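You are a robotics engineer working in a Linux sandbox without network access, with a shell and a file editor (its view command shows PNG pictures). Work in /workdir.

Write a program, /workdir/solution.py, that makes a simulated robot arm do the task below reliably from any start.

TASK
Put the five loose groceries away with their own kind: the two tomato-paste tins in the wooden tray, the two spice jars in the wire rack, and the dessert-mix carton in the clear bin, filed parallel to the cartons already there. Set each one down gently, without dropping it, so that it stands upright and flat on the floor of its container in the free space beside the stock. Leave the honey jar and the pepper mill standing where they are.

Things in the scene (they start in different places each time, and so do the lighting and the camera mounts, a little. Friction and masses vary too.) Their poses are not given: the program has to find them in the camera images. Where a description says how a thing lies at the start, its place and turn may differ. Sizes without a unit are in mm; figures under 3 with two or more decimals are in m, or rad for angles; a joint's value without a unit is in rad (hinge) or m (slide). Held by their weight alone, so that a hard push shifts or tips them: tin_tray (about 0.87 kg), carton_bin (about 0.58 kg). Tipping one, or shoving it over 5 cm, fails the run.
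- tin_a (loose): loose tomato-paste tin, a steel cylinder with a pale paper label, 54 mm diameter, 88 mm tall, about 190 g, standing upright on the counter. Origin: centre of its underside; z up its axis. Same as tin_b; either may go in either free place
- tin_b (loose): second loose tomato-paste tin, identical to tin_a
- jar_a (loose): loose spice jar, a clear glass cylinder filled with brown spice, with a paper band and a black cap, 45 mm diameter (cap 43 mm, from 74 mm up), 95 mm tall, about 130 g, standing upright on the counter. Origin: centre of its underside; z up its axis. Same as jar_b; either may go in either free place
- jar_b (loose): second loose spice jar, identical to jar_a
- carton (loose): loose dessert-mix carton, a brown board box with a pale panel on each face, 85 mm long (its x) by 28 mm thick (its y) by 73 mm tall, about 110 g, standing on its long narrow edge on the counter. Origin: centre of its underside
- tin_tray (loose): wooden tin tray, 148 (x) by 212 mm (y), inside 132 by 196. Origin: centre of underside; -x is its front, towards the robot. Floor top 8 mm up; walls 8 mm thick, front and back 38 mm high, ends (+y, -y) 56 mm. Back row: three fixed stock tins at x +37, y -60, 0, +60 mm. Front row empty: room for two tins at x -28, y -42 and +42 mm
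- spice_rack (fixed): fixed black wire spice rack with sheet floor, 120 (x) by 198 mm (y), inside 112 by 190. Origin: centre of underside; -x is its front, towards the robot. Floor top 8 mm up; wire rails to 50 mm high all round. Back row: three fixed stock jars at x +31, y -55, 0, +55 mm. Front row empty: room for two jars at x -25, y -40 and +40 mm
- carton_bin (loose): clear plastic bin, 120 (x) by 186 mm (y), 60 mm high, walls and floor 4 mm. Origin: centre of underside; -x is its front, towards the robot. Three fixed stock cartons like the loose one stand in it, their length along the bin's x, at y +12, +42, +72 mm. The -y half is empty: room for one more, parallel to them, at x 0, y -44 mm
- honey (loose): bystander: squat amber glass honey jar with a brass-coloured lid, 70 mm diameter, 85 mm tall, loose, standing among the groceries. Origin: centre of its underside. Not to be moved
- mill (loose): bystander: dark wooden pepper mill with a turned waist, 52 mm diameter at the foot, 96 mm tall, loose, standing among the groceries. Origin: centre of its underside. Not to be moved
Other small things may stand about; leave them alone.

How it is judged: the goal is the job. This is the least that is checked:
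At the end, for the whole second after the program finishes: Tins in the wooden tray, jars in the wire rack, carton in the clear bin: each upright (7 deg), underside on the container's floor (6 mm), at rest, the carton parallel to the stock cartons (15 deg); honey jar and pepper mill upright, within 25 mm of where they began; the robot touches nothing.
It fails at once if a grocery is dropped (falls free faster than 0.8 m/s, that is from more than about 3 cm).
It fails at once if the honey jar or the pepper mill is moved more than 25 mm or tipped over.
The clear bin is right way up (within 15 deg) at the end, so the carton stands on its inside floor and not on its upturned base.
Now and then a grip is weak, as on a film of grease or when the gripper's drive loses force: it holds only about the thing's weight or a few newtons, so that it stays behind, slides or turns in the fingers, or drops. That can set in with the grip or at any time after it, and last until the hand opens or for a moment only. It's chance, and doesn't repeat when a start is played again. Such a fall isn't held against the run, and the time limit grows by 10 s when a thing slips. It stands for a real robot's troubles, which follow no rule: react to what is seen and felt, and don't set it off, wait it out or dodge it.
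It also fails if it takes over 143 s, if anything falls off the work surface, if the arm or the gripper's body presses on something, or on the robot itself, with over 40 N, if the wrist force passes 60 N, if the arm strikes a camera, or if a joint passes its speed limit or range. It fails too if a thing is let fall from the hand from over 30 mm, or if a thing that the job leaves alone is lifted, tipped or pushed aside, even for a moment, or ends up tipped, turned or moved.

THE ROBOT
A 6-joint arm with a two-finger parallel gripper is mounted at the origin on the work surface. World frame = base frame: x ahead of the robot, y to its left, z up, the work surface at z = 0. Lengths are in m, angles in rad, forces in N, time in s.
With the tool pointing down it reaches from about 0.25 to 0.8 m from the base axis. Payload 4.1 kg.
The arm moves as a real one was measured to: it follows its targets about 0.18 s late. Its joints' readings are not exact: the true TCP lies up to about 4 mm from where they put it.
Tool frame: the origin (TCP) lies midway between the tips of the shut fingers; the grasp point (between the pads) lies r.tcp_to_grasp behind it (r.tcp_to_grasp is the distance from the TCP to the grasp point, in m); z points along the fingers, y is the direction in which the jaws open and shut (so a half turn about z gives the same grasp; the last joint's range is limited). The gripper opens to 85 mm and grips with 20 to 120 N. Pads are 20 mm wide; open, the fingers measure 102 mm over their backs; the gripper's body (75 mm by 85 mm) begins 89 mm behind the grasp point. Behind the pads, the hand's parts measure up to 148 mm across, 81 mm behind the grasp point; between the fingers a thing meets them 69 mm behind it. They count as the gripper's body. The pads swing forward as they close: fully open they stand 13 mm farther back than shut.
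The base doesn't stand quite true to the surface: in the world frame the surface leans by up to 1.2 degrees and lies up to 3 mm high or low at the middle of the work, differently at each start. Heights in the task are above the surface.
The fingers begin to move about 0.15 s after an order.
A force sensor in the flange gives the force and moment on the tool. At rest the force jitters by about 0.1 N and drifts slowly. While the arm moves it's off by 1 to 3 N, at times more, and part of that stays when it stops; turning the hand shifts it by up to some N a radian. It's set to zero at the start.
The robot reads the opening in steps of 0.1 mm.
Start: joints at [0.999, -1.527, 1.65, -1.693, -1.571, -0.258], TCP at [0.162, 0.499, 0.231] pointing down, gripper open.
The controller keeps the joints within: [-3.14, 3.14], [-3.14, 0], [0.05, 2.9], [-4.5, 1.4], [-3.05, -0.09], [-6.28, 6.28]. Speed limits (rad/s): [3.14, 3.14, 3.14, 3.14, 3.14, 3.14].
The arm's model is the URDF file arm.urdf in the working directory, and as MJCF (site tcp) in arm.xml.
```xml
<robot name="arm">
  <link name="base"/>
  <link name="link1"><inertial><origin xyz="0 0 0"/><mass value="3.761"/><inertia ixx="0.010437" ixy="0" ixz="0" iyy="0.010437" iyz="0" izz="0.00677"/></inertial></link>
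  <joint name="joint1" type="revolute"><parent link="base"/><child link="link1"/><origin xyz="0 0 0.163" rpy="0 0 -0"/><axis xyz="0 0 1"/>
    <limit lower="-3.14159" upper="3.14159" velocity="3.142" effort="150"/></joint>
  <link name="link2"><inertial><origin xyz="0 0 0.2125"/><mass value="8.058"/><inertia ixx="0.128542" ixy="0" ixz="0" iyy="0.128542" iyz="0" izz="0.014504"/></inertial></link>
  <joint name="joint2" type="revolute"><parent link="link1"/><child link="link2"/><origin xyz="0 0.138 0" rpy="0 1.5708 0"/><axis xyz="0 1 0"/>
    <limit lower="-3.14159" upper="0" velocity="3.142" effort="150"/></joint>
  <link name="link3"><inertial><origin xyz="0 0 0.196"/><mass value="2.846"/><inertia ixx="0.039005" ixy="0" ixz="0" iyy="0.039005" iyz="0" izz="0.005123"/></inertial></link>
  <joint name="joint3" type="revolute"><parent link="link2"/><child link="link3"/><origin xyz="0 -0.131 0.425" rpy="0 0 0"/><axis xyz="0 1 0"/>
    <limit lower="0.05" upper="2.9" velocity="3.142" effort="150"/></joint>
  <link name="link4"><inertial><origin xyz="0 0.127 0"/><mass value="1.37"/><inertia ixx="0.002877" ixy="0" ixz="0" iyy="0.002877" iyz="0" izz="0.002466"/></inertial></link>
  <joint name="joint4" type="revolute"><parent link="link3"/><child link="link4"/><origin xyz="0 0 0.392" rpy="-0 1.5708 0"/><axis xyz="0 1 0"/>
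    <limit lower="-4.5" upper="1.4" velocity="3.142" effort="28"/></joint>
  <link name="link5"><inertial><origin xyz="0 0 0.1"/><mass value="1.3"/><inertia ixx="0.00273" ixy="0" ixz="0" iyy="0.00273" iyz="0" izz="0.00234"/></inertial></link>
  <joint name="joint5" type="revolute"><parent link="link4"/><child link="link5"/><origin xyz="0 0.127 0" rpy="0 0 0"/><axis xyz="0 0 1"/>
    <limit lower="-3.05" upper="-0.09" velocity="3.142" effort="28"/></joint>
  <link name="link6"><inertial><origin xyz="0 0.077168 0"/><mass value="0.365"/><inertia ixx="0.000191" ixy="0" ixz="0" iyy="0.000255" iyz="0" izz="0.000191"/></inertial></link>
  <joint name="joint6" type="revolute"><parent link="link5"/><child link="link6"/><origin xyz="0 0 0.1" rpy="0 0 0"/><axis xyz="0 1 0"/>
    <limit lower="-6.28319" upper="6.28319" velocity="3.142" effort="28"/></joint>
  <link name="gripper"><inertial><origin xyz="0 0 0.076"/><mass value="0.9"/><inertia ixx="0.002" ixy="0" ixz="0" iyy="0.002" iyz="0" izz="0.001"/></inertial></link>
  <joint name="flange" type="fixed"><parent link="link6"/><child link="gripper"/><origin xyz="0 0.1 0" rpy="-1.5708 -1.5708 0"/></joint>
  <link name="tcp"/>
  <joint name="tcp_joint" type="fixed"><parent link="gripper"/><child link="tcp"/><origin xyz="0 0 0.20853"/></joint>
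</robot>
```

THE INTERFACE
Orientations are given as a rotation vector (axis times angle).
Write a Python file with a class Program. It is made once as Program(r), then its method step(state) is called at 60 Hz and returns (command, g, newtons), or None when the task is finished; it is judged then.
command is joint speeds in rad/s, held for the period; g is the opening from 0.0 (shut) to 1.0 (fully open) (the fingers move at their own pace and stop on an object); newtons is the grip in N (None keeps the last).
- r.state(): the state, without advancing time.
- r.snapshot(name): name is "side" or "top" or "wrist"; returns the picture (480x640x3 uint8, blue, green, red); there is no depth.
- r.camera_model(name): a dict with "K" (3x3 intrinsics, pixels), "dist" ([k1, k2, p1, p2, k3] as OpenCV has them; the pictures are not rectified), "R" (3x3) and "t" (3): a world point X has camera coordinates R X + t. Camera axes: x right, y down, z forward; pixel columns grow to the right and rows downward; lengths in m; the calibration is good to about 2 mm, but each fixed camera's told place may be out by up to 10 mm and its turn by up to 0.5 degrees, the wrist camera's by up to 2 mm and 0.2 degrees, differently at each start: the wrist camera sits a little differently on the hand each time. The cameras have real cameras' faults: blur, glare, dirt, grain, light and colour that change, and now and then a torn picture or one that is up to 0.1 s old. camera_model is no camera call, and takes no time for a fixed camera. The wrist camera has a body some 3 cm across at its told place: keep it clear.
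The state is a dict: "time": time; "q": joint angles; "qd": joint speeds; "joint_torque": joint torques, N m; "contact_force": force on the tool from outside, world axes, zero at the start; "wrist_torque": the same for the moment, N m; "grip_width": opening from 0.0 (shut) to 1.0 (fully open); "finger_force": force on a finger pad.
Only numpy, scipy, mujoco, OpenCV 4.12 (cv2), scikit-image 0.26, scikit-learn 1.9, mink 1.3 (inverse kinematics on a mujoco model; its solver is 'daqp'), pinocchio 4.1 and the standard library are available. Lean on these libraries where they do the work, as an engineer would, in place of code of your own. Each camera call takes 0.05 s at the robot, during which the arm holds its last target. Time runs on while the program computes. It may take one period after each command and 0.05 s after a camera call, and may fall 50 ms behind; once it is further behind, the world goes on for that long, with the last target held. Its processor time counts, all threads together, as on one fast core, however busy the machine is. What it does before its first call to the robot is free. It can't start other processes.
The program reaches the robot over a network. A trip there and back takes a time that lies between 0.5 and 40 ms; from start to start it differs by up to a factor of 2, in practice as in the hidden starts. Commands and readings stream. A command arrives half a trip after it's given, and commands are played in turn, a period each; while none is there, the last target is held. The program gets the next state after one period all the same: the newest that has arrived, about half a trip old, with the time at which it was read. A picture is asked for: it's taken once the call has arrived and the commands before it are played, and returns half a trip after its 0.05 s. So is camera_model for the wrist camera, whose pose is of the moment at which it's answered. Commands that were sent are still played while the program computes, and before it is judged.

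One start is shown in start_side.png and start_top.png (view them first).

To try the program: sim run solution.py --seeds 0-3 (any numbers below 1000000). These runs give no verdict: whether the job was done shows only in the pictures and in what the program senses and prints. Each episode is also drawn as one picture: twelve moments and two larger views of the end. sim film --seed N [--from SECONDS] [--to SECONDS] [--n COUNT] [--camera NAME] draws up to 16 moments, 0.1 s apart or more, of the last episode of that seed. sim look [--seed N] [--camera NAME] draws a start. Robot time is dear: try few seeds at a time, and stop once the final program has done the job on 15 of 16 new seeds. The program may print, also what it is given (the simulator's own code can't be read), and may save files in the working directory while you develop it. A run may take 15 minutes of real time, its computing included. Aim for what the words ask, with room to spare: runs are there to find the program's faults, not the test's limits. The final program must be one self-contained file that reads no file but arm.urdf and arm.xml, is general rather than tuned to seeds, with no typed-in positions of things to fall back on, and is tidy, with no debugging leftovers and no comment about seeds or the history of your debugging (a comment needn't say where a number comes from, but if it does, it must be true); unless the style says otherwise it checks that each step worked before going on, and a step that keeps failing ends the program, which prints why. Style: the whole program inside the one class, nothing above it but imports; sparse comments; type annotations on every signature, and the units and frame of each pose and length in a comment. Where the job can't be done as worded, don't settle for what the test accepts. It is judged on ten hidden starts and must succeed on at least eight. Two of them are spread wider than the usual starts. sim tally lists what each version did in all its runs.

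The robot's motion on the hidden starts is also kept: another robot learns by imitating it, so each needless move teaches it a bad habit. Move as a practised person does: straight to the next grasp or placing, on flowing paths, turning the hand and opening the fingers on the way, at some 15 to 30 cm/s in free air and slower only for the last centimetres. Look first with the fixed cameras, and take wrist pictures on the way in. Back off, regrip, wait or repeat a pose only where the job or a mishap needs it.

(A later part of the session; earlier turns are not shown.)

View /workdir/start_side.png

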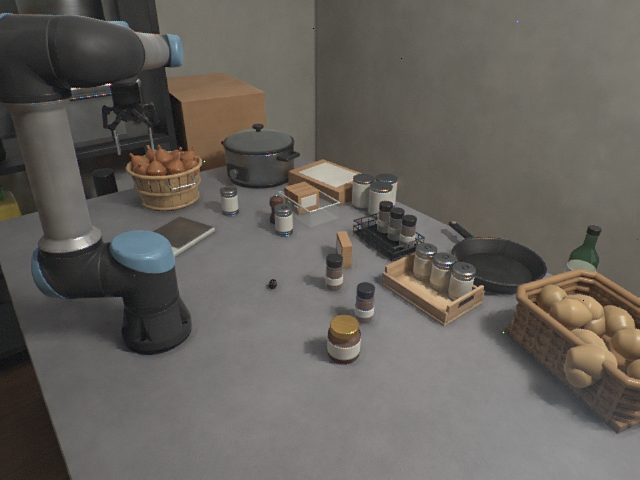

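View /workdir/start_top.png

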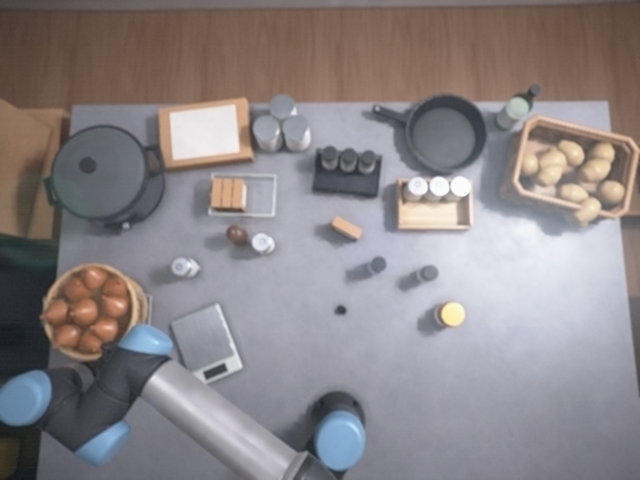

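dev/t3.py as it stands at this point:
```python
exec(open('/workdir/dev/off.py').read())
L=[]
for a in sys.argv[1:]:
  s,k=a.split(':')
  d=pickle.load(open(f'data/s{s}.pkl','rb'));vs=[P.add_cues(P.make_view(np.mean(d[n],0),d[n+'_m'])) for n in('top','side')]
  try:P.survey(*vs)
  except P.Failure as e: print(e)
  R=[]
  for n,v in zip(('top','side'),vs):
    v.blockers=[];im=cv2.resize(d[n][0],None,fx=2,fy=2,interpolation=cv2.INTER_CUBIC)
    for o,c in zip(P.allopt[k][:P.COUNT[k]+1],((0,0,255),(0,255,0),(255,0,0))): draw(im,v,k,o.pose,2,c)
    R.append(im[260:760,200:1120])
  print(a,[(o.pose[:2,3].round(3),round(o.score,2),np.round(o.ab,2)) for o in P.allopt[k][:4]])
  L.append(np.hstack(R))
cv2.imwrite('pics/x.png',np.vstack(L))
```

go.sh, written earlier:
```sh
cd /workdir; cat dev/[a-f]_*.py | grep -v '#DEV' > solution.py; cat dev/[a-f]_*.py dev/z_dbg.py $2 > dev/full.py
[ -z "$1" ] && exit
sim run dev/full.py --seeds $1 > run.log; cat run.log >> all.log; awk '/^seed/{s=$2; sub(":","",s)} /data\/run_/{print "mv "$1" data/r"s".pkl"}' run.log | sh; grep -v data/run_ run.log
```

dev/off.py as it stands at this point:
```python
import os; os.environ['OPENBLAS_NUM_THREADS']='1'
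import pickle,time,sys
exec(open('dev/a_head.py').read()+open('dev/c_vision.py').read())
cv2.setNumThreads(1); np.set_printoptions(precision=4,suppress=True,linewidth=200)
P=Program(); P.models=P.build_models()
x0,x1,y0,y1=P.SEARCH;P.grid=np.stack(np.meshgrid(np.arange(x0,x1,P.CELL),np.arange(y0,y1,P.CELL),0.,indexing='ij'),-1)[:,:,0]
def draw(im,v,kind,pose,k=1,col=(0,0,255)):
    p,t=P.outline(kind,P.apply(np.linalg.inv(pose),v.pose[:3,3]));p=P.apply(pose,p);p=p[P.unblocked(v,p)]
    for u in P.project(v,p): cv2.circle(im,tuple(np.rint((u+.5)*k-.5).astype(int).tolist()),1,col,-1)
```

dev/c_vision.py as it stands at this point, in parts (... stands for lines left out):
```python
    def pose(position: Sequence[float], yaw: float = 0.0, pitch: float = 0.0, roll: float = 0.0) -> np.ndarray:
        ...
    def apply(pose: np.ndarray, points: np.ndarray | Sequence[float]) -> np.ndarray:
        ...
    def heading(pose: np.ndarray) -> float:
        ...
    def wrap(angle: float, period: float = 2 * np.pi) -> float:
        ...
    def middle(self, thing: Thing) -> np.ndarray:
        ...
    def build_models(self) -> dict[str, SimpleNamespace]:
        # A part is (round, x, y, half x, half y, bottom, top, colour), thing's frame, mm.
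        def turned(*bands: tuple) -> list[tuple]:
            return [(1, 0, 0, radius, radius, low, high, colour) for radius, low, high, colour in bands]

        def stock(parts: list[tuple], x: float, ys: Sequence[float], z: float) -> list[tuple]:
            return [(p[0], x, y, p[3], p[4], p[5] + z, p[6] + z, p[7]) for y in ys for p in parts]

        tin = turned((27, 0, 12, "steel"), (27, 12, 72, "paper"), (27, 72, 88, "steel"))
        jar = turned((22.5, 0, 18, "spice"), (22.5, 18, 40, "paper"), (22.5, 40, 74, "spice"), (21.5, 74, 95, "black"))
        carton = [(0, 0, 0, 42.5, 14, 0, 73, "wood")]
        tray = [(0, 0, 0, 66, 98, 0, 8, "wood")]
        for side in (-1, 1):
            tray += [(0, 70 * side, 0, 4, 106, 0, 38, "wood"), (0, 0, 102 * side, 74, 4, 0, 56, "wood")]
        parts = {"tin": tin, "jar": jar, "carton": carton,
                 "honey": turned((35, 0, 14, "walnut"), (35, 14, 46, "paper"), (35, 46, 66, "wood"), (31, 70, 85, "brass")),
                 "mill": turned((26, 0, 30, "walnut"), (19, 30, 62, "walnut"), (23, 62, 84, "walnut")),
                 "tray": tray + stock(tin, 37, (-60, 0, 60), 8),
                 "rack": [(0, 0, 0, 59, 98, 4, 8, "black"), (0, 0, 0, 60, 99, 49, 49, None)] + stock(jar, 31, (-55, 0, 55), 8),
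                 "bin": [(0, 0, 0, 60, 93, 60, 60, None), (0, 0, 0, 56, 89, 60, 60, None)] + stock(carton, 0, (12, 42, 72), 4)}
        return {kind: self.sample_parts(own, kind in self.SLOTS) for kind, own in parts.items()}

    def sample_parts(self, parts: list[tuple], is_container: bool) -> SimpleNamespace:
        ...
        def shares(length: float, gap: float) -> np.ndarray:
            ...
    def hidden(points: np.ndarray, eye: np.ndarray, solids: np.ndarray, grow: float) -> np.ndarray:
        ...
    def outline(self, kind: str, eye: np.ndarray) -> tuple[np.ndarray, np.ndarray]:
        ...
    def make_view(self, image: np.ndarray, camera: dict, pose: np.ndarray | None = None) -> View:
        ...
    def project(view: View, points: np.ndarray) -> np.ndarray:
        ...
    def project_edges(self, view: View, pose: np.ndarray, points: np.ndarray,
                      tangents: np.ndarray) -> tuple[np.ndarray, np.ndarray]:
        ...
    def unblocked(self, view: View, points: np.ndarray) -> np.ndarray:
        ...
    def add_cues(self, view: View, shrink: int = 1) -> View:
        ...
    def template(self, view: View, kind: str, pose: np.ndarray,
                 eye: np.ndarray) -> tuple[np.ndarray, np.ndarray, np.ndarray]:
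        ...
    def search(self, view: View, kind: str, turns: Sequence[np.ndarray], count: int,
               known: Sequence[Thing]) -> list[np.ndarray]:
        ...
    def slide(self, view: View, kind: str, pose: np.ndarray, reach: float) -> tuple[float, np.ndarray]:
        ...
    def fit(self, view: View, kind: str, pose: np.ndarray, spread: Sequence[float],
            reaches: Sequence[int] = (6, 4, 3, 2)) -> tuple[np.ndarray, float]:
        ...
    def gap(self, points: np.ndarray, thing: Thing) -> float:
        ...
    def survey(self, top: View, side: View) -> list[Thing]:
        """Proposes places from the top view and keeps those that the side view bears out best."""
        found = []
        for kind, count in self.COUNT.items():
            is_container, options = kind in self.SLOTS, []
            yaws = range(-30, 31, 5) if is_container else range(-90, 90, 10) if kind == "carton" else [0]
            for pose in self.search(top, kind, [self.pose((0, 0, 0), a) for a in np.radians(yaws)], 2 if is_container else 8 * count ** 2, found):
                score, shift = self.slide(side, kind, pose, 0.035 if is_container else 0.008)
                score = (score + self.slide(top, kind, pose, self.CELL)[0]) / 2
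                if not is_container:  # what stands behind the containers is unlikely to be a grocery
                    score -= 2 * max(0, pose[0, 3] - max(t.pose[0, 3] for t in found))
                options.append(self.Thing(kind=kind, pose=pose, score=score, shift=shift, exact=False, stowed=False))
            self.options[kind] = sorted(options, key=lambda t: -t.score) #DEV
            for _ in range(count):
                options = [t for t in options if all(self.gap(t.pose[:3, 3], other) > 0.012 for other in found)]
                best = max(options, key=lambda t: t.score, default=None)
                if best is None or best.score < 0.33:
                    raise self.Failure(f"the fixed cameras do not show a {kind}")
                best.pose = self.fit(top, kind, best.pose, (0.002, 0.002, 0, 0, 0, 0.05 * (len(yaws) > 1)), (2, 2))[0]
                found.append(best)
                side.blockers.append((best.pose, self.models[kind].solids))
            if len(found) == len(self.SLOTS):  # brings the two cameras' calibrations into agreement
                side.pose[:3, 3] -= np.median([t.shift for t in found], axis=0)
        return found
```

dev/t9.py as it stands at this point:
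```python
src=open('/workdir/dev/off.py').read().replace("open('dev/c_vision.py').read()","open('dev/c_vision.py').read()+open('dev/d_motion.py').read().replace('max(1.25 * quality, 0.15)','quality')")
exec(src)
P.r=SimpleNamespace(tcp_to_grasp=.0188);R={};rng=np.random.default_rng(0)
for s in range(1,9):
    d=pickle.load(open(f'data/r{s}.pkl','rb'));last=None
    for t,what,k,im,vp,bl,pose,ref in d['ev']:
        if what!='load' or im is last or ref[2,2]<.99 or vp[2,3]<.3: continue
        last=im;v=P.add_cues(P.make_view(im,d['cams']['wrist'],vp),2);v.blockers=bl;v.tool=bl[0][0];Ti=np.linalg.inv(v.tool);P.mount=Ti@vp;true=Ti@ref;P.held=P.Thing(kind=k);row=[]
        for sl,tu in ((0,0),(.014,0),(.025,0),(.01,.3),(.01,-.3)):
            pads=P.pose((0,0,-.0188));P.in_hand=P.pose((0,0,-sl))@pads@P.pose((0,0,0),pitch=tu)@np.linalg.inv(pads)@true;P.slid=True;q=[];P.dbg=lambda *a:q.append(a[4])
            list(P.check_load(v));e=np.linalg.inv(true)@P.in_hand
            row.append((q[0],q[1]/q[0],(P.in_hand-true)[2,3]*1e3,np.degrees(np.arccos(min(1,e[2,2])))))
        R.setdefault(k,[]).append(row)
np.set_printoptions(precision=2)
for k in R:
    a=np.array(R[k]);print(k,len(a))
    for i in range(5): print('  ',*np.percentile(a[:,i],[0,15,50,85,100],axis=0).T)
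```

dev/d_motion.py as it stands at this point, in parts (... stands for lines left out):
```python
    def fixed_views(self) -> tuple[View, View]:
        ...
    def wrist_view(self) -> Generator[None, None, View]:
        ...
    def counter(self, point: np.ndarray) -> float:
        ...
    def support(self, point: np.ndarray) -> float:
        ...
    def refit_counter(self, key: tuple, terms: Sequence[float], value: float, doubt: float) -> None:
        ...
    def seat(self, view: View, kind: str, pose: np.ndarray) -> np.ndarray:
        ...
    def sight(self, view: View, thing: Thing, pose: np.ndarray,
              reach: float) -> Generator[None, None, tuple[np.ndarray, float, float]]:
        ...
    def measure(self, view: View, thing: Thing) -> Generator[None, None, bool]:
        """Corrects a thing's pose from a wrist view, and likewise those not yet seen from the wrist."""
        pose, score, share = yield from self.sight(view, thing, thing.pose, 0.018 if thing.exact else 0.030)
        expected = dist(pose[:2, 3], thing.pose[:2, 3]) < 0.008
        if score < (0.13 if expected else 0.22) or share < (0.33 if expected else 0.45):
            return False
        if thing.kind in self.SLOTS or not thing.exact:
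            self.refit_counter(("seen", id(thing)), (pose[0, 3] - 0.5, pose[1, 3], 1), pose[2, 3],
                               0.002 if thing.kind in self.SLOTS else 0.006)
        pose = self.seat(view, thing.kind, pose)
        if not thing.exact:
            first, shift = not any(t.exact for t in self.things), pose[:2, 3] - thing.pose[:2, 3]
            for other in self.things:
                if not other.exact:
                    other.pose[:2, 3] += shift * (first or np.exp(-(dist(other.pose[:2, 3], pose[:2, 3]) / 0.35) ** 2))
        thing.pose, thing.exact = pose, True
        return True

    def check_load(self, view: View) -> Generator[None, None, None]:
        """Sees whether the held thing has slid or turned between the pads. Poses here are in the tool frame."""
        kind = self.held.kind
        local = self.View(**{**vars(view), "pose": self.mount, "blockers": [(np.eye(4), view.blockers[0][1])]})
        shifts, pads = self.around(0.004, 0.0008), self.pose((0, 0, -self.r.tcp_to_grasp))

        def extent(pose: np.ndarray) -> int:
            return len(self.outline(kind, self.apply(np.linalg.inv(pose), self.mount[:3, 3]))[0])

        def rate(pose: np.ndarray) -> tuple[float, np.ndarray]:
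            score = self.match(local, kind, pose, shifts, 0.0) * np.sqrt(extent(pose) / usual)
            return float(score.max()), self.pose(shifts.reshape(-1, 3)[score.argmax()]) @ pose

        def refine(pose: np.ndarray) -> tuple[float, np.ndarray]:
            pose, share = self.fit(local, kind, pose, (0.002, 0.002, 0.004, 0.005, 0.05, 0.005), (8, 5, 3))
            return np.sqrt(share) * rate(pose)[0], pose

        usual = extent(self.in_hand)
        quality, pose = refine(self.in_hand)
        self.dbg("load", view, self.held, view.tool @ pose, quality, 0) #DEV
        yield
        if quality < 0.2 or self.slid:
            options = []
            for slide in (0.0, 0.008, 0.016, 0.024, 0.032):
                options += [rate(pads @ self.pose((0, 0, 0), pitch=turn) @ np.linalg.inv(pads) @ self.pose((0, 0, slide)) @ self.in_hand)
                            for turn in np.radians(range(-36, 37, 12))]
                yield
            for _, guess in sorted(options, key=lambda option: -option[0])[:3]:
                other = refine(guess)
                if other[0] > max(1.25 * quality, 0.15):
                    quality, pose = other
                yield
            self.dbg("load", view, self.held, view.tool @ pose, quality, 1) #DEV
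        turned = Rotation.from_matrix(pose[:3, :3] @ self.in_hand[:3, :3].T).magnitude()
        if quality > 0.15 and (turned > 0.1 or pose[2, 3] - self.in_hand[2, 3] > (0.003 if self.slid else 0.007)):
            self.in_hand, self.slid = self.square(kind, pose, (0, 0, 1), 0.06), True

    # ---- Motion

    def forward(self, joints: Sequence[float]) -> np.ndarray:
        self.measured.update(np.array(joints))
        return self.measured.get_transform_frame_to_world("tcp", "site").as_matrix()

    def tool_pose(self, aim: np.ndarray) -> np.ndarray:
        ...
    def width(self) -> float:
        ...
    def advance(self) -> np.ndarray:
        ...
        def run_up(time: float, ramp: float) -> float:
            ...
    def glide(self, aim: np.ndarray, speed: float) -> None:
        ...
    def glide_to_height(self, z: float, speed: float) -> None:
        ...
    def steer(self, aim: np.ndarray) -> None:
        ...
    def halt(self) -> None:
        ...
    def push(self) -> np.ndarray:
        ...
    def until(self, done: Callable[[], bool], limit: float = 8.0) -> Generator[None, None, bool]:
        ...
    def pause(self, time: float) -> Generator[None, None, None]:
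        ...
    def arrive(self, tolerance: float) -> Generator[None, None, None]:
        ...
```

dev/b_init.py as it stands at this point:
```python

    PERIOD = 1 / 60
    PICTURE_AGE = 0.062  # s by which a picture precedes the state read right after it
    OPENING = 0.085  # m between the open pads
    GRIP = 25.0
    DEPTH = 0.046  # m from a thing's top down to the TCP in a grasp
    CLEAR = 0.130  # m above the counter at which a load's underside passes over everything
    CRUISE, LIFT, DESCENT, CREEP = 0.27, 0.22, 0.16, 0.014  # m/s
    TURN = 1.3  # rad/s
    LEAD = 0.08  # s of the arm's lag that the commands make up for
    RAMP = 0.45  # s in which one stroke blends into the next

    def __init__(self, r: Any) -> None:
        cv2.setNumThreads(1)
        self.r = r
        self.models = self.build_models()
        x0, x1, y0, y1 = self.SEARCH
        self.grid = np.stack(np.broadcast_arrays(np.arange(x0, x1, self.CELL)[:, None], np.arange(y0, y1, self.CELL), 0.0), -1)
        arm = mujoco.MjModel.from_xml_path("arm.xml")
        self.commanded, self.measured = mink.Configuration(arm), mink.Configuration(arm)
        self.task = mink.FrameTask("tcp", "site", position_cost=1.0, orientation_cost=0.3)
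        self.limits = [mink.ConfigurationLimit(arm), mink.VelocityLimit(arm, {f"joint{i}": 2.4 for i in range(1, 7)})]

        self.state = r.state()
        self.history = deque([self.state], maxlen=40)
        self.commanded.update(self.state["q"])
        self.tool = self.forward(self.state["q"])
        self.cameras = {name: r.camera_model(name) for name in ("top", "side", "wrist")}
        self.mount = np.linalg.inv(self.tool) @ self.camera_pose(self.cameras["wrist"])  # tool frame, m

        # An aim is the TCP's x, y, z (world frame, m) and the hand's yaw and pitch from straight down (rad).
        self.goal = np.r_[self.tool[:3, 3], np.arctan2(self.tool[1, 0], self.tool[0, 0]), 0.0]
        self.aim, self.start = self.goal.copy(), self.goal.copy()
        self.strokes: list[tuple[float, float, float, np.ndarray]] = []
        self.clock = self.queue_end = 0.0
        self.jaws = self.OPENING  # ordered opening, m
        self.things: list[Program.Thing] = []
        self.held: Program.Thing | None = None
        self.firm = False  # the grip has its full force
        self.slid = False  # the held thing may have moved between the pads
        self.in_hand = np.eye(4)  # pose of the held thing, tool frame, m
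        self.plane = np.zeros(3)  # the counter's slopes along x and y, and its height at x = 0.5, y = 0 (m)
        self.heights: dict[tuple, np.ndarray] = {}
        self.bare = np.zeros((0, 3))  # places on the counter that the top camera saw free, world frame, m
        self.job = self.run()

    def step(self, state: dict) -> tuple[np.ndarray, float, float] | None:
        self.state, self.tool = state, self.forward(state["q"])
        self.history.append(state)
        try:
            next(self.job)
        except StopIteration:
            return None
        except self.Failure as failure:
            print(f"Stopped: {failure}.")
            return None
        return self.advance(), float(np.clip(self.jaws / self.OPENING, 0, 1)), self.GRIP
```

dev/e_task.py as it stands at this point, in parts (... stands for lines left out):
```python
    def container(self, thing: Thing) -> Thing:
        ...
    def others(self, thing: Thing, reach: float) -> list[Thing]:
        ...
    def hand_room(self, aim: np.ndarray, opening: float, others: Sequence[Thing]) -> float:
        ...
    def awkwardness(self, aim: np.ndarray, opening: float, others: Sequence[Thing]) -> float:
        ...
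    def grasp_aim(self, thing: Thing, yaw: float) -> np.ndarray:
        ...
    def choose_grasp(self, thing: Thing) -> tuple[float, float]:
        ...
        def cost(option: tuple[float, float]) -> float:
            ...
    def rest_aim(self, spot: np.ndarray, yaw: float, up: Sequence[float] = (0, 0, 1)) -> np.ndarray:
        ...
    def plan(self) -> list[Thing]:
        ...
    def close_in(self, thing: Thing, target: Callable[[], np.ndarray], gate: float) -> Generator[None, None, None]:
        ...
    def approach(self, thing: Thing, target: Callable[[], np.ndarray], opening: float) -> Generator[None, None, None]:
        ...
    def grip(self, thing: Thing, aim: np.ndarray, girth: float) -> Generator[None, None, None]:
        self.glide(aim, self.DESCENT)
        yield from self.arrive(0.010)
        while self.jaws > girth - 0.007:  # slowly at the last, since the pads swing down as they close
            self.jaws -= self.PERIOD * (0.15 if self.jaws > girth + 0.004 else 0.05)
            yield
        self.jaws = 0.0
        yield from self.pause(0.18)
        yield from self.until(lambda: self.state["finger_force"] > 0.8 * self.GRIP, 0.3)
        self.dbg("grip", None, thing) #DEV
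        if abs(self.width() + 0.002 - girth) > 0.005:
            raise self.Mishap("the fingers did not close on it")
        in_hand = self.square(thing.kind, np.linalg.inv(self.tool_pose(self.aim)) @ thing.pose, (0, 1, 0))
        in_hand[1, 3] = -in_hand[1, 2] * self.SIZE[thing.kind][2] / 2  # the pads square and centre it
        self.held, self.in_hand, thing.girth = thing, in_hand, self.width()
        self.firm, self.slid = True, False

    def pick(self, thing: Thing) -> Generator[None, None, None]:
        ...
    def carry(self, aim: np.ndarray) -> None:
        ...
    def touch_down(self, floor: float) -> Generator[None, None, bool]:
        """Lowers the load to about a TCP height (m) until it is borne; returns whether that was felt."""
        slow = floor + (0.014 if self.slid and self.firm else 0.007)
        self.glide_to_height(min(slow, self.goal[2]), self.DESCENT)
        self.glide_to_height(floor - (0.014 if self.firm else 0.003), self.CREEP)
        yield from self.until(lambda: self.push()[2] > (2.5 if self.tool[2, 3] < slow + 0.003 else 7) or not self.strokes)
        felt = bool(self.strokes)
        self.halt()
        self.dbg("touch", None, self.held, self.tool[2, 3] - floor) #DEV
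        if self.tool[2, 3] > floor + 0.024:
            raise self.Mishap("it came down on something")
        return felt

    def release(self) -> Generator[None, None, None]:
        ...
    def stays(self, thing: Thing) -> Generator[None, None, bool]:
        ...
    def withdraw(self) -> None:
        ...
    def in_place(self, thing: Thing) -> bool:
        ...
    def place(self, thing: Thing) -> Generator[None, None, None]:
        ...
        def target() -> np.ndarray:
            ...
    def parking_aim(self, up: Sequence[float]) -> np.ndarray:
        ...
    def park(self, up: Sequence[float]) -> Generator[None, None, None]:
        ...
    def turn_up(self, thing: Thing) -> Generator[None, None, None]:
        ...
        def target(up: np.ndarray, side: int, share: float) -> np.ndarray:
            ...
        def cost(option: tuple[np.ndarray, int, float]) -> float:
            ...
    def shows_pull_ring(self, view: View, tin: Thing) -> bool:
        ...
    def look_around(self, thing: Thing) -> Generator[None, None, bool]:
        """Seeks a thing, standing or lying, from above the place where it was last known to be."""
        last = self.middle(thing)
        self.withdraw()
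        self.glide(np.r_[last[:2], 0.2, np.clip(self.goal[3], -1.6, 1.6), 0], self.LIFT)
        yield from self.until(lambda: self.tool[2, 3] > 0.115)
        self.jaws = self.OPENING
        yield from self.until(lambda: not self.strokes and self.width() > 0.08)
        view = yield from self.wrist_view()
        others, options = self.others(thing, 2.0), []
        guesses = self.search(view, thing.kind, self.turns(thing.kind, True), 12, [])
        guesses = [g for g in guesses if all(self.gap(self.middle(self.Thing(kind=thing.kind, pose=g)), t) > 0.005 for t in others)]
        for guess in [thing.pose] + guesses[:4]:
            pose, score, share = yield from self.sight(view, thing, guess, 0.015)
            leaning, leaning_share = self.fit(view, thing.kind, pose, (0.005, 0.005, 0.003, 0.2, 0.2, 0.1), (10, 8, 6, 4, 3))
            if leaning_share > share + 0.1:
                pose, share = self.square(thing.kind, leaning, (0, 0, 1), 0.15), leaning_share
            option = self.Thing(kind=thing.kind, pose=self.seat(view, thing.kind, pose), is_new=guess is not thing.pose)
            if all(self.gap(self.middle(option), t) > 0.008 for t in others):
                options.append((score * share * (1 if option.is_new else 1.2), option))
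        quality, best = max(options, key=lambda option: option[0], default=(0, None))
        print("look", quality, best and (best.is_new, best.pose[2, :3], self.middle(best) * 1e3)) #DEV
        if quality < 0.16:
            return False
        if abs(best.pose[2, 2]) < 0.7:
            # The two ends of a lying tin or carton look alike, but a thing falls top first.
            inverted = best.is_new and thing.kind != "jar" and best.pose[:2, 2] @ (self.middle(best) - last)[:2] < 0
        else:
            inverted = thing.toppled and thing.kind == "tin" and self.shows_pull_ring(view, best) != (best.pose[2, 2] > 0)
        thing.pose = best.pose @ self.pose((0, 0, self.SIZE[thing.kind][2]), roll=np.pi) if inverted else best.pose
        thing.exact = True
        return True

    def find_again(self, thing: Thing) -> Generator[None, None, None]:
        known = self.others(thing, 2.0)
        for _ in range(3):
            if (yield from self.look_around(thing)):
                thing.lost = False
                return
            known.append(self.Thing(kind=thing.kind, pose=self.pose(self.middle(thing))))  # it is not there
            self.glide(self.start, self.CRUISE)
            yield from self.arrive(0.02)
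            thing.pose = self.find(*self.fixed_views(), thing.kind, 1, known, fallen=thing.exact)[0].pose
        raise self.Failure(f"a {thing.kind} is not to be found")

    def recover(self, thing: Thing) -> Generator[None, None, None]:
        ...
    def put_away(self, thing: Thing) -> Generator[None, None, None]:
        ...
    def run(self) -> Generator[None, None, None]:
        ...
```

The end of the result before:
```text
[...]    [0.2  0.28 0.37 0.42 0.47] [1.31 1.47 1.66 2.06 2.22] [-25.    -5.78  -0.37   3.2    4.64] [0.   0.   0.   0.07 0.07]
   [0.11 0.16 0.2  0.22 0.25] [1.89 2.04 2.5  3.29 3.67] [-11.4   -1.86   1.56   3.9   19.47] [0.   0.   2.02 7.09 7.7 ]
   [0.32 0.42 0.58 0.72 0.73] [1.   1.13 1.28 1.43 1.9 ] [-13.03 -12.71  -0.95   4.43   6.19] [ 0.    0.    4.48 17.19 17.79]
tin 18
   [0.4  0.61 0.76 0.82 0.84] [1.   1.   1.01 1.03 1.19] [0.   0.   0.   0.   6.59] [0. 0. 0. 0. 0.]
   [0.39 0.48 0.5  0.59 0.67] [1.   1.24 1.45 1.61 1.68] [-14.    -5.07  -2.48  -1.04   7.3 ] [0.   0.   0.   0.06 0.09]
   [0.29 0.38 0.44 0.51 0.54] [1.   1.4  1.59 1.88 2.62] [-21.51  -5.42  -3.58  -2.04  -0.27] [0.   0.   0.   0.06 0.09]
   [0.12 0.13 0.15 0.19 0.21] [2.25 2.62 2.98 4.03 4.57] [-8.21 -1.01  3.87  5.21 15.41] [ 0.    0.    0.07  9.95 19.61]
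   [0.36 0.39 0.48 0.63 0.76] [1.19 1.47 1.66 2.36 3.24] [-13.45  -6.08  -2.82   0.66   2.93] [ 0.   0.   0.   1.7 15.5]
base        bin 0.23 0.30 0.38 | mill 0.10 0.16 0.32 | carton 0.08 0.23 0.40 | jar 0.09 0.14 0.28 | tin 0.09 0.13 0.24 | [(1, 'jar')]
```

```bash
cd /workdir; python3 - <<'E'
exec(open('/workdir/dev/ed.py').read())
ed('c_vision.py','(0, 0, 102 * side, 74, 4,','(0, 0, 102 * side, 66, 4,',
('                 "rack": [','        return {kind'),'''                 "rack": [(0, 0, 0, 60, 99, 4, 8, "black")] + rim(58, 97, 49) + stock(jar, 31, (-55, 0, 55), 8),
                 "bin": rim(60, 93, 60) + stock(carton, 0, (12, 42, 72), 4)}
''','        tin = turned(','''        def rim(x: float, y: float, z: float) -> list[tuple]:
            return [(0, 0, 0, x + edge, y + edge, z, z, None) for edge in (-1.7, 1.7)]

        tin = turned(''')
ed('d_motion.py','quality < 0.2 or','quality < 0.52 or','max(1.25 * quality, 0.15)','max((1.15 if self.slid else 1.35) * quality, 0.4)',
("        if quality > 0.15 and","    # ---- Motion"),'''        sag = pose[2, 3] - self.in_hand[2, 3]
        if quality > 0.35 and (turned > 0.12 or sag > (0.003 if self.slid else 0.007)):
            self.in_hand, self.slid, self.sag = self.square(kind, pose, (0, 0, 1), 0.1), True, self.sag + max(sag, 0)

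''')
ed('b_init.py',"        self.in_hand =","        self.sag = 0.0  # how far it was seen to slide down, m\n        self.in_hand =")
ed('e_task.py',"floor - (0.014 if","floor - self.sag - (0.014 if","self.firm, self.slid = True, False","self.firm, self.slid, self.sag = True, False, 0.0")
E
cat > dev/h_push.py <<'E'
B2=Program
class Program(B2):
    seen=set()
    def put_away(self,thing):
        if thing.kind not in self.seen:
            self.seen.add(thing.kind);oth=self.others(thing,2.)
            m=self.middle(thing);ang=[self.heading(thing.pose)+s*np.pi/2 for s in(-1,1)] if thing.kind=='carton' else np.radians(range(-180,180,45))
            a=max(ang,key=lambda a:min(.09,min(self.gap([m+np.array([np.cos(a),np.sin(a),0])*l for l in(.07,.12)],o) for o in oth))+np.random.rand()*.02+3*min(.02,min(self.gap(m+(0,0,.02)-np.array([np.cos(a),np.sin(a),0])*.045,o) for o in oth)))
            u=np.array([np.cos(a),np.sin(a),0,0,0]);yaw=self.wrap(a+np.pi/2,np.pi);print('PUSH',thing.kind,np.degrees(a))
            yield from self.approach(thing,lambda:self.grasp_aim(thing,yaw),.07)
            self.jaws=0;self.glide(self.goal+(0,0,.02,0,0)-u*(self.SIZE[thing.kind][1]/2+.018),.2);yield from self.pause(1.)
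            self.glide_to_height(self.counter(m)+self.SIZE[thing.kind][2]-.009,.1);yield from self.pause(.8)
            self.glide(self.goal+u*(.04 if thing.kind=='carton' else .07),.06);yield from self.pause(1.8)
            self.withdraw();thing.lost=True
        yield from super().put_away(thing)
E
python3 dev/t3.py 1:jar 2>&1 | tail -1; sh dev/go.sh 12-13 dev/h_push.py
```

```text
AttributeError: 'Program' object has no attribute 'allopt'
seed 12: ran (77.35 s, 1.45 s of it while the program computed)
  peaks (forces smoothed over 0.04 s; joint_speed as a share of its limit): {'wrist_N': 17.63, 'joint_speed': 0.47}
  printed:
    PUSH tin -180.0
    3.38 measure tin [-3.3 -2.5  2.8] [0. 0. 0.] z 2.8 sc 0.98 sup 0.79
    3.73 measure tin [ 0.3 -1.   3. ] [0. 0. 0.] z 3.8 sc 0.86 sup 0.86
    8.78 measure tin [ 15.5 -12.1   1.1] [0. 0. 0.] z 2.0 sc 0.33 sup 0.46
    8.81 measure tin [-58.4   0.5   0. ] [0. 0. 0.] z 0.9 sc 0.76 sup 0.82
    8.84 measure tin [-192.8   55.9   -1. ] [0. 0. 0.] z -0.1 sc 0.20 sup 0.50
    8.88 measure tin [ 13.3 -19.7  -0.6] [0. 0. 0.] z 0.3 sc 0.32 sup 0.53
    8.91 measure tin [ 202.1 -140.8   -1.6] [0. 0. 0.] z -0.7 sc 0.24 sup 0.43
    look 0.625287420609418 (True, array([0., 0., 1.]), array([415.1, 268.6,  44.9]))
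    10.26 measure tin [1.1 0.2 1.3] [0. 0. 0.] z 2.2 sc 0.88 sup 0.87
    11.69 grip tin w 52.6 ff 25.7  [-0.1  0.6  5.1] [-0.1  1.4  0.5]
    14.47 load tin [-0.  -0.7 -0.8] [-0.3 -0.2  0. ] z 129.5 sc 0.69 sup 0.00
    14.50 measure tray [5.5 1.7 3.9] [0.  0.  1.4] z 3.9 sc 0.47 sup 0.61
    14.72 load tin [2.6 0.3 1. ] [ 0.2 -1.4  0. ] z 125.7 sc 0.81 sup 0.00
    14.76 measure tray [ 0.2 -4.6  0.3] [ 0.   0.  -0.6] z 3.5 sc 0.48 sup 0.62
    15.59 touch tin w 52.6 ff 27.4 5.949903899785975 [-1.   1.5  4.2] [ 1.7 -3.1  1.8]
    15.91 measure tin [-1.3  0.4  4.5] [-0. -0.  0.] z 16.0 sc 0.46 sup 0.69
    PUSH jar -180.0
    17.69 measure jar [ 2.5 -5.4  0.9] [0. 0. 0.] z 3.0 sc 0.69 sup 0.69
    22.72 measure jar [-14.1  15.6   0.5] [0. 0. 0.] z 2.8 sc 0.08 sup 0.22
    22.75 measure jar [-59.    0.7  -2.9] [0. 0. 0.] z -0.6 sc 0.84 sup 0.79
    22.78 measure jar [-29.8 -74.3  -3.3] [0. 0. 0.] z -1.0 sc 0.44 sup 0.42
    22.82 measure jar [-53.1  40.1  -2.2] [0. 0. 0.] z 0.1 sc 0.26 sup 0.42
    22.85 measure jar [-150.6   74.4   -2.1] [0. 0. 0.] z 0.2 sc 0.00 sup 0.66
    look 0.6642778139365347 (True, array([0., 0., 1.]), array([ 431. , -180.8,   49.5]))
    24.21 measure jar [1.5 0.2 1.1] [0. 0. 0.] z 3.1 sc 0.65 sup 0.65
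    25.59 grip jar w 43.1 ff 24.9  [-0.   0.1  5.8] [  4.8 -11.6   0.2]
    27.35 load jar [1.7 0.3 0.5] [ 0.2 -1.9  0. ] z 124.8 sc 0.59 sup 0.00
    27.38 measure rack [-1.5  4.   2.8] [0.  0.  0.6] z 3.5 sc 0.42 sup 0.56
    28.45 touch jar w 43.1 ff 26.3 1.9966800645268568 [0.1 0.1 3.6] [  8.  -10.    1.2]
    28.77 measure jar [-0.9  0.   1. ] [-0. -0.  0.] z 11.2 sc 0.32 sup 0.67
    30.12 measure jar [ 0.2 -1.   1.3] [0. 0. 0.] z 1.7 sc 0.75 sup 0.66
    31.32 grip jar w 43.1 ff 24.7  [-0.2 -0.1  6.3] [12.1 -8.5  1. ]
    33.02 load jar [ 1.5  0.6 -3.5] [ 0.1 -0.9 -0. ] z 121.6 sc 0.50 sup 0.00
    33.17 load jar [ 1.5  0.6 -3.5] [ 0.1 -0.9 -0. ] z 121.6 sc 0.50 sup 1.00
    33.18 measure rack [4.1 3.7 3. ] [0.  0.  0.1] z 5.4 sc 0.36 sup 0.42
    34.57 touch jar w 42.2 ff 33.7 3.7411746861136934 [-0.4  0.5  3.8] [13.  -7.9  1.7]
    34.88 measure jar [-1.4 -0.2  1.9] [-0.  0.  0.] z 12.4 sc 0.28 sup 0.68
    36.00 measure tin [ 5.1  2.1 -1.6] [0. 0. 0.] z -0.1 sc 0.66 sup 0.79
    37.23 grip tin w 52.7 ff 25.6  [-0.7  0.2  5.3] [13.1 -8.   1.6]
    39.53 load tin [-0.   0.2  1.1] [ 0.2 -0.2 -0. ] z 129.2 sc 0.56 sup 0.00
    39.57 measure tray [1.8 2.6 4.7] [0.  0.  0.6] z 10.2 sc 0.51 sup 0.66
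    40.68 touch tin w 52.6 ff 27.5 1.2431209353021209 [-1.3  1.2  5.2] [ 13.1 -10.    3.7]
    41.00 measure tin [-2.6  0.4  1.8] [-0. -0. -0.] z 18.2 sc 0.53 sup 0.54
    PUSH carton 149.14255197814256
    42.62 measure carton [-3.4 -0.1 -2.9] [ 0.   0.  -0.6] z 3.4 sc 0.90 sup 0.88
    47.71 measure carton [-14.7  12.4   0.9] [0.  0.  0.3] z 7.0 sc 0.36 sup 0.83
    47.74 measure carton [-77.   45.6   8.6] [90.   0.1  0.1] z 14.7 sc 1.01 sup 0.80
    47.77 measure carton [113.4  62.7  -6.2] [ 0.   0.  25.9] z -0.1 sc 0.25 sup 0.39
    47.81 measure carton [116.9  95.   -6.3] [ 0.   0.  25.2] z -0.2 sc 0.31 sup 0.39
    47.84 measure carton [  85.8 -124.8    7.1] [88.7 18.1 18.1] z 13.2 sc 0.20 sup 0.51
    look 0.8098063623632183 (True, array([0., 1., 0.]), array([ 402.3, -289.4,   19.7]))
    49.05 measure carton [-0.9 -0.4 -4.8] [-0.   0.5  0. ] z 14.9 sc 0.57 sup 0.58
    50.68 grip carton w 71.0 ff 27.2  [-0.4  1.3  6.4] [ 13.7 -10.5   3.5]
    55.27 touch carton w 70.9 ff 29.3 5.761713959800178 [-1.  -0.   2.7] [ 13.7 -10.5   3.5]
    57.60 measure carton [-0.9  3.9 -2.2] [-0.4  0.   0. ] z 42.8 sc 0.70 sup 0.74
    57.63 measure carton [-36.4  22.2 -44.9] [-0.6 90.  -0.6] z 0.0 sc 0.61 sup 0.69
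    57.67 measure carton [   2.6 -139.   -44.9] [-37.4  84.3 -37.4] z 0.1 sc 0.09 sup 0.07
    57.70 measure carton [ 103.5 -162.   -31.4] [-112.  -112.   -27.4] z 13.6 sc 0.21 sup 0.39
    57.73 measure carton [ 108.6 -178.8  -31.4] [-53.2 -53.2 -78.1] z 13.6 sc 0.31 sup 0.47
    look 0.6197446972131729 (False, array([ 1., -0., -0.]), array([439.2,  24.6,  44.9]))
    59.85 measure carton [-0.1 -0.4  0. ] [ 0.4 -0.  -0. ] z 44.9 sc 1.01 sup 0.90
    61.35 grip carton w 27.2 ff 24.8  [-0.6 -0.   2.7] [ 13.7 -10.5   3.5]
    66.62 touch carton w 27.2 ff 25.4 0.685243764903358 [ 0.6 -0.9  3.7] [ 13.7 -10.5   3.5]
    69.58 measure carton [-1.2  1.5 -0.1] [ 0. -0. -0.] z 2.4 sc 1.15 sup 0.93
    69.62 measure carton [-1.4  1.6 -1.2] [-0.  -0.   0.1] z 1.3 sc 1.14 sup 0.94
    69.65 measure carton [164.8 228.8  11.8] [81.8 44.6 44.6] z 14.2 sc 0.25 sup 0.41
    69.68 measure carton [-5.8 37.5 12.4] [   1.8 -126.4 -126.4] z 14.9 sc 0.28 sup 0.52
    69.72 measure carton [-133.4    8.    -2.6] [-0.  0. 50.] z -0.1 sc 0.07 sup 0.10
    look 1.2730037534236907 (False, array([-0.,  0.,  1.]), array([438.8,  21.5,  38.9]))
    69.83 measure carton [ 0.  -0.   0.2] [-0.   0.   0.1] z 2.6 sc 1.12 sup 0.95
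    71.62 grip carton w 27.1 ff 24.7  [-0.9  0.1  3.4] [ 13.7 -10.5   3.5]
    73.47 load carton [ 0.3 -0.4 -0.3] [ 0.1 -0.2 -0.1] z 125.2 sc 0.93 sup 0.00
    73.51 measure bin [ 1.6 -0.9  1.1] [0.  0.  0.5] z 3.3 sc 0.74 sup 0.75
    74.64 touch carton w 27.1 ff 25.7 1.1939040112003974 [-2.4  0.2  6.6] [ 14.3 -10.1   3.7]
    74.95 measure carton [0.1 0.5 0.8] [ 0.  -0.  -1.7] z 7.8 sc 0.77 sup 0.77
seed 13: ran (82.27 s, 1.62 s of it while the program computed)
  peaks (forces smoothed over 0.04 s; joint_speed as a share of its limit): {'wrist_N': 24.19, 'joint_speed': 0.44}
  printed:
    PUSH jar -180.0
    3.46 measure jar [-10.6  -3.5   0.6] [0. 0. 0.] z 0.6 sc 1.21 sup 0.97
    3.86 measure jar [-0.4  1.3  2.5] [0. 0. 0.] z 2.7 sc 0.87 sup 0.90
    8.87 measure jar [ 1.1 12.  -0. ] [0. 0. 0.] z 0.2 sc 0.07 sup 0.04
    8.90 measure jar [-61.9   0.4  -0.9] [0. 0. 0.] z -0.7 sc 0.85 sup 0.84
    8.93 measure jar [-57.9 -49.1  -0.6] [0. 0. 0.] z -0.4 sc 0.27 sup 0.35
    8.97 measure jar [87.9 99.7 -0.2] [0. 0. 0.] z 0.0 sc 0.00 sup 0.00
    9.00 measure jar [-152.2   75.2    0.1] [0. 0. 0.] z 0.3 sc 0.00 sup 0.26
    look 0.7132973921926398 (True, array([0., 0., 1.]), array([303.4, 253.6,  47.7]))
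    10.57 measure jar [ 3.  -1.6  0.6] [0. 0. 0.] z 0.8 sc 0.76 sup 0.75
    11.95 grip jar w 43.2 ff 24.6  [-0.2 -1.   6.7] [-0.1  0.3  0.1]
    14.07 load jar [ 1.  -1.5  2.6] [-0.1 -0.7  0. ] z 132.9 sc 0.67 sup 0.00
    14.10 measure rack [4.2 0.9 0.4] [ 0.   0.  -0.5] z 0.5 sc 0.46 sup 0.58
    14.35 load jar [ 0.4 -0.9  2.4] [ 0.2 -0.4  0. ] z 126.3 sc 0.72 sup 0.00
    14.38 measure rack [ 0.1 -0.2  0.2] [0.  0.  0.1] z 0.6 sc 0.47 sup 0.76
    15.83 touch jar w 43.1 ff 26.5 -3.2251874531829885 [-1.2  0.2  7.4] [ 0.2 -0.1  0.4]
    16.15 measure jar [-0.6 -2.1 -1.9] [ 0. -0.  0.] z 6.5 sc 0.58 sup 0.79
    PUSH tin -180.0
    18.17 measure tin [-0.4  0.1  2.8] [0. 0. 0.] z 3.0 sc 0.84 sup 0.87
    23.23 measure tin [4.  9.9 0.3] [0. 0. 0.] z 0.9 sc 0.18 sup 0.13
    23.27 measure tin [-60.   -0.1   0.9] [0. 0. 0.] z 1.5 sc 0.71 sup 0.91
    23.30 measure tin [-182.5  178.7   -0.6] [0. 0. 0.] z 0.0 sc 0.00 sup 0.00
    23.33 measure tin [-22.  177.   -0.4] [0. 0. 0.] z 0.2 sc 0.00 sup 0.06
    23.37 measure tin [-58.2 191.4  26.9] [89.7  8.9  8.9] z 27.5 sc 0.23 sup 0.17
    look 0.6485831930356867 (True, array([0., 0., 1.]), array([ 339.3, -173.6,   45. ]))
    24.69 measure tin [ 3.1 -0.8  0.3] [0. 0. 0.] z 1.3 sc 0.70 sup 0.71
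    26.12 grip tin w 52.7 ff 25.0  [-0.6  1.1  7.1] [-6.   5.   0.9]
    28.57 load tin [0.6 0.3 7.1] [ 0.1  0.5 -0. ] z 132.6 sc 0.57 sup 0.00
    28.60 measure tray [ 0.2 -4.   2.7] [0.  0.  1.3] z 3.9 sc 0.63 sup 0.82
    29.92 touch tin w 52.6 ff 27.3 -1.6301486051199658 [-0.2 -0.1  3.7] [-2.5  8.4  1.6]
    30.23 measure tin [-0.1 -1.3 -0.3] [ 0. -0. -0.] z 10.0 sc 0.50 sup 0.69
    31.87 measure tin [ 0.3 -2.9  0.9] [0. 0. 0.] z 4.6 sc 0.70 sup 0.85
    33.12 grip tin w 52.6 ff 26.1  [-0.  -0.   3.8] [-5.3  6.2  1.9]
    34.64 load tin [1.4 0.4 4.7] [ 0.1  0.6 -0. ] z 130.5 sc 0.57 sup 0.00
    34.67 measure tray [0.7 2.5 0.1] [ 0.   0.  -0.2] z 2.5 sc 0.78 sup 0.84
    35.84 touch tin w 52.6 ff 27.5 0.5840223790711252 [-0.9 -0.6  4.1] [-5.5  5.8  1.4]
    36.15 measure tin [ 1.  -1.2  0.7] [ 0. -0. -0.] z 10.9 sc 0.52 sup 0.76
    PUSH carton -140.45573182983404
    37.64 measure carton [-1.3  2.6 -1.7] [0.  0.  1.2] z 1.2 sc 0.81 sup 0.78
    42.74 measure carton [-10.2 -11.6   0.4] [0.  0.  0.2] z 3.2 sc 0.34 sup 0.36
    42.77 measure carton [-13.8 -10.   11.2] [90.  0.  0.] z 14.0 sc 0.99 sup 0.73
    42.81 measure carton [153.4 -58.3  -2.9] [ 0.   0.  37.6] z -0.1 sc 0.49 sup 0.44
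    42.84 measure carton [181.6  97.4  -2.8] [ 0.   0.  41.3] z 0.0 sc 0.59 sup 0.63
    42.88 measure carton [-185.7  -31.    -2.8] [ 0.   0.  39.3] z 0.0 sc 0.00 sup 0.00
    look 0.7242219204805336 (True, array([0., 1., 0.]), array([366.1, 130.1,  17.3]))
    44.10 measure carton [-2.3  1.6 -0.9] [0.  0.2 0. ] z 16.4 sc 0.99 sup 0.79
    45.72 grip carton w 71.2 ff 26.9  [-2.2  0.2  7. ] [-5.4  5.9  1.3]
    50.43 touch carton w 70.9 ff 29.7 4.172949209553363 [-0.9 -0.4  4.7] [-5.4  5.9  1.3]
    52.78 measure carton [-2.7  1.5 -2.7] [-0.2  0.   0. ] z 42.2 sc 0.79 sup 0.91
    52.82 measure carton [-31.3 -13.  -42.9] [ 127.1   -0.5 -127.1] z 1.9 sc 0.70 sup 0.67
    52.85 measure carton [-221.1  -16.4  -44.6] [-97.7 -45.3  97.7] z 0.2 sc 0.00 sup 0.00
    52.88 measure carton [  9.   98.1 -44.9] [-47.5 -80.6  47.5] z -0.1 sc 0.16 sup 0.12
    52.92 measure carton [-82.2 111.3 -30.8] [-118.5  118.5   17. ] z 14.0 sc 0.13 sup 0.24
    look 0.8602694164622914 (False, array([-1.,  0.,  0.]), array([397.8,  81. ,  44.9]))
    55.02 measure carton [ 1.7 -0.8  0.6] [ 0.3 -0.  -0. ] z 45.5 sc 0.79 sup 0.94
    56.52 grip carton w 27.2 ff 24.7  [-2.7  0.   6. ] [-5.4  5.9  1.3]
    62.26 touch carton w 27.2 ff 25.0 -0.7543156411667085 [-0.6 -0.2  3.1] [-5.4  5.9  1.3]
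    65.22 measure carton [ 4.9  2.8 -1.2] [-0.  0.  1.] z 1.1 sc 1.10 sup 0.92
    65.25 measure carton [ 5.   2.7 -2.5] [-0. -0.  1.] z -0.2 sc 1.04 sup 0.93
    65.28 measure carton [138.4 121.3  -2.6] [ -0.   0. 172.] z -0.3 sc 0.29 sup 0.31
    65.32 measure carton [128.9  53.1  -2.7] [ -0.    0.  172.1] z -0.4 sc 0.33 sup 0.34
    65.35 measure carton [152.7  28.2  -1.9] [-0.  -0.  70.4] z 0.4 sc 0.37 sup 0.35
    look 1.212965471991177 (False, array([-0.,  0.,  1.]), array([404.8,  83.1,  38.8]))
    65.46 measure carton [ 0.2 -0.2 -1.6] [ 0.  -0.  -0.1] z 0.8 sc 1.03 sup 0.95
    67.24 grip carton w 27.1 ff 24.3  [-1.9  0.1  5.3] [-5.4  5.9  1.3]
    69.85 load carton [0.7 0.7 3.7] [ 0.1  0.6 -0.1] z 133.4 sc 0.68 sup 0.00
    70.00 load carton [0.6 0.2 1.7] [-0.   0.7 -0.1] z 131.3 sc 0.81 sup 1.00
    70.02 measure bin [-4.7 -1.7  3.3] [0.  0.  0.8] z 2.1 sc 0.66 sup 0.76
    70.11 load carton [0.7 0.7 4.1] [0.  0.4 0. ] z 128.8 sc 0.72 sup 0.00
    70.26 load carton [0.7 0.7 4.1] [0.  0.4 0. ] z 128.8 sc 0.72 sup 1.00
    70.28 measure bin [ 0.6 -1.7  3.2] [ 0.   0.  -0.1] z 3.3 sc 0.79 sup 0.84
    71.72 touch carton w 26.7 ff 32.2 3.090323968842946 [1.1 0.4 4.3] [-4.6  3.6  2.3]
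    72.04 measure carton [ 0.2 -1.1  1.2] [ 0.  -0.  -0.1] z 5.6 sc 0.82 sup 0.81
    73.47 measure jar [ 7.7  0.9 -0.1] [0. 0. 0.] z 1.2 sc 0.79 sup 0.78
    73.59 measure jar [-0.5  0.2  0.5] [0. 0. 0.] z 1.8 sc 0.82 sup 0.81
    74.78 grip jar w 43.0 ff 25.2  [-0.5 -0.   4.3] [-4.6  3.6  2.3]
    jar: the grip is weak
       at 74.9417
    75.66 touch jar w 44.5 ff 3.8 -2.895542027662623 [-0.4  0.3  0.2] [-4.6  3.6  2.3]
    75.96 measure jar [-2.3 -1.7 -1.8] [ 0. -0. -0.] z -0.5 sc 0.59 sup 0.68
    76.47 grip jar w 43.0 ff 26.3  [ 0.  -0.1 -1.7] [-4.6  3.6  2.3]
    78.28 load jar [-0.2 -1.4 -0.3] [-0.  -0.7  0. ] z 124.3 sc 0.71 sup 0.00
    78.31 measure rack [ 0.5 -0.8 -0.9] [0.  0.  0.1] z 0.9 sc 0.38 sup 0.76
    79.62 touch jar w 43.0 ff 27.1 -1.3686927033588827 [-0.4  0.4  4.5] [-4.6  3.6  2.4]
    79.94 measure jar [-1.4 -2.3 -2.8] [ 0. -0. -0.] z 7.0 sc 0.50 sup 0.81
seed 12 drawn, picture: /workdir/pics/film_57_12.png
seed 13 drawn, picture: /workdir/pics/film_57_13.png
2 run
```

```bash
cd /workdir; python3 - <<'E'
exec(open('/workdir/dev/ed.py').read())
ed('e_task.py',"            if all(self.gap(self.middle(option), t) > 0.008 for t in others):","            enough = 0.18 if not option.is_new else 0.42 if thing.kind == \"carton\" else 0.28\n            if score * share > enough and all(self.gap(self.middle(option), t) > 0.008 for t in others):",
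("        quality, best = max(options","        if abs(best.pose[2, 2])"),'''        if not options:
            return False
        best = max(options, key=lambda option: option[0])[1]
        print("look", [o[0] for o in options], best.is_new, best.pose[2, :3], self.middle(best) * 1e3) #DEV
''',"            thing.pose = self.find(*self.fixed_views(), thing.kind, 1, known, fallen=thing.exact)[0].pose\n","""            thing.pose = self.find(*self.fixed_views(), thing.kind, 1, known, fallen=thing.exact)[0].pose
            thing.pose[:2, 3] += np.median(self.survey_errors or [(0, 0)], axis=0)
""")
ed('d_motion.py',("            first, shift =","        thing.pose, thing.exact = pose"),'''            shift = pose[:2, 3] - thing.pose[:2, 3]
            for other in self.things:
                if not other.exact:
                    apart = dist(other.pose[:2, 3], pose[:2, 3]) if self.survey_errors else 0
                    other.pose[:2, 3] += shift * np.exp(-(apart / 0.35) ** 2)
            self.survey_errors.append(pose[:2, 3] - thing.surveyed)
''')
ed('c_vision.py',"            found.append(best)\n","            best.surveyed = best.pose[:2, 3].copy()\n            found.append(best)\n")
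ed('b_init.py',"        self.bare =","        self.survey_errors: list[np.ndarray] = []  # wrist camera less fixed cameras, world x and y, m\n        self.bare =")
E
cat > dev/h_lay.py <<'E'
B2=Program
class Program(B2):
    seen=set();fake=None
    def step(self,st):
        if self.fake is not None:
            if self.held:
                self.fake+=1
                if self.fake>85: st=dict(st,finger_force=5.)
            elif self.fake>0: self.fake=None
        return super().step(st)
    def put_away(self,thing):
        if thing.kind not in self.seen and thing.kind!='carton':
            self.seen.add(thing.kind);print('LAY',thing.kind)
            thing.pose=thing.pose@self.pose((0,0,self.SIZE[thing.kind][2]),np.random.rand()*6,0,np.pi)
            yield from self.turn_up(thing)
            thing.pose=self.pose(self.middle(thing)*(1,1,0)+thing.pose[:3,2]*.04)
        else: self.fake=0;print('FAKE')
        yield from super().put_away(thing)
E
sh dev/go.sh 14-15 dev/h_lay.py | grep -v " load \|measure [rbt][air][cna][k y]" 
```

```text
seed 14: ran (7.02 s, 0.84 s of it while the program computed)
  peaks (forces smoothed over 0.04 s; joint_speed as a share of its limit): {'wrist_N': 3.78, 'joint_speed': 0.24}
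  printed:
    LAY tin
    5.59 grip tin w 38.4 ff 21.6  [-0.4 -0.1  5.1] [ 1.4 60.6 12.7]
    5.5917 Traceback (most recent call last):
      File "/workdir/dev/full.py", line 1089, in step
        try: out=super().step(st)
                 ~~~~~~~~~~~~^^^^
      File "/workdir/dev/full.py", line 111, in step
        next(self.job)
        ~~~~^^^^^^^^^^
      File "/workdir/dev/full.py", line 1065, in run
        yield from self.put_away(thing)
      File "/workdir/dev/full.py", line 1110, in put_away
        yield from self.turn_up(thing)
      File "/workdir/dev/full.py", line 951, in turn_up
        yield from self.grip(thing, target(*choice), girth)
      File "/workdir/dev/full.py", line 829, in grip
        raise self.Mishap("the fingers did not close on it")
    program.Program.Mishap: the fingers did not close on it
    
seed 15: ran (5.71 s, 0.93 s of it while the program computed)
  peaks (forces smoothed over 0.04 s; joint_speed as a share of its limit): {'wrist_N': 1.4, 'joint_speed': 0.31}
  printed:
    LAY jar
    2.52 measure jar [-2.8 -6.5 -0. ] [ 0.  0. -0.] z 95.0 sc 0.26 sup 0.63
    2.80 measure jar [-1.9 -4.9 -1.9] [ 0.  0. -0.] z 134.5 sc 0.19 sup 0.46
    4.28 grip jar w 0.0 ff 0.0  [-0.3  0.1 -0.1] [-18.5  61.8  13.4]
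    4.2833 Traceback (most recent call last):
      File "/workdir/dev/full.py", line 1089, in step
        try: out=super().step(st)
                 ~~~~~~~~~~~~^^^^
      File "/workdir/dev/full.py", line 111, in step
        next(self.job)
        ~~~~^^^^^^^^^^
      File "/workdir/dev/full.py", line 1065, in run
        yield from self.put_away(thing)
      File "/workdir/dev/full.py", line 1110, in put_away
        yield from self.turn_up(thing)
      File "/workdir/dev/full.py", line 951, in turn_up
        yield from self.grip(thing, target(*choice), girth)
      File "/workdir/dev/full.py", line 829, in grip
        raise self.Mishap("the fingers did not close on it")
    program.Program.Mishap: the fingers did not close on it
    
seed 14 drawn, picture: /workdir/pics/film_59_14.png
seed 15 drawn, picture: /workdir/pics/film_59_15.png
2 run
```

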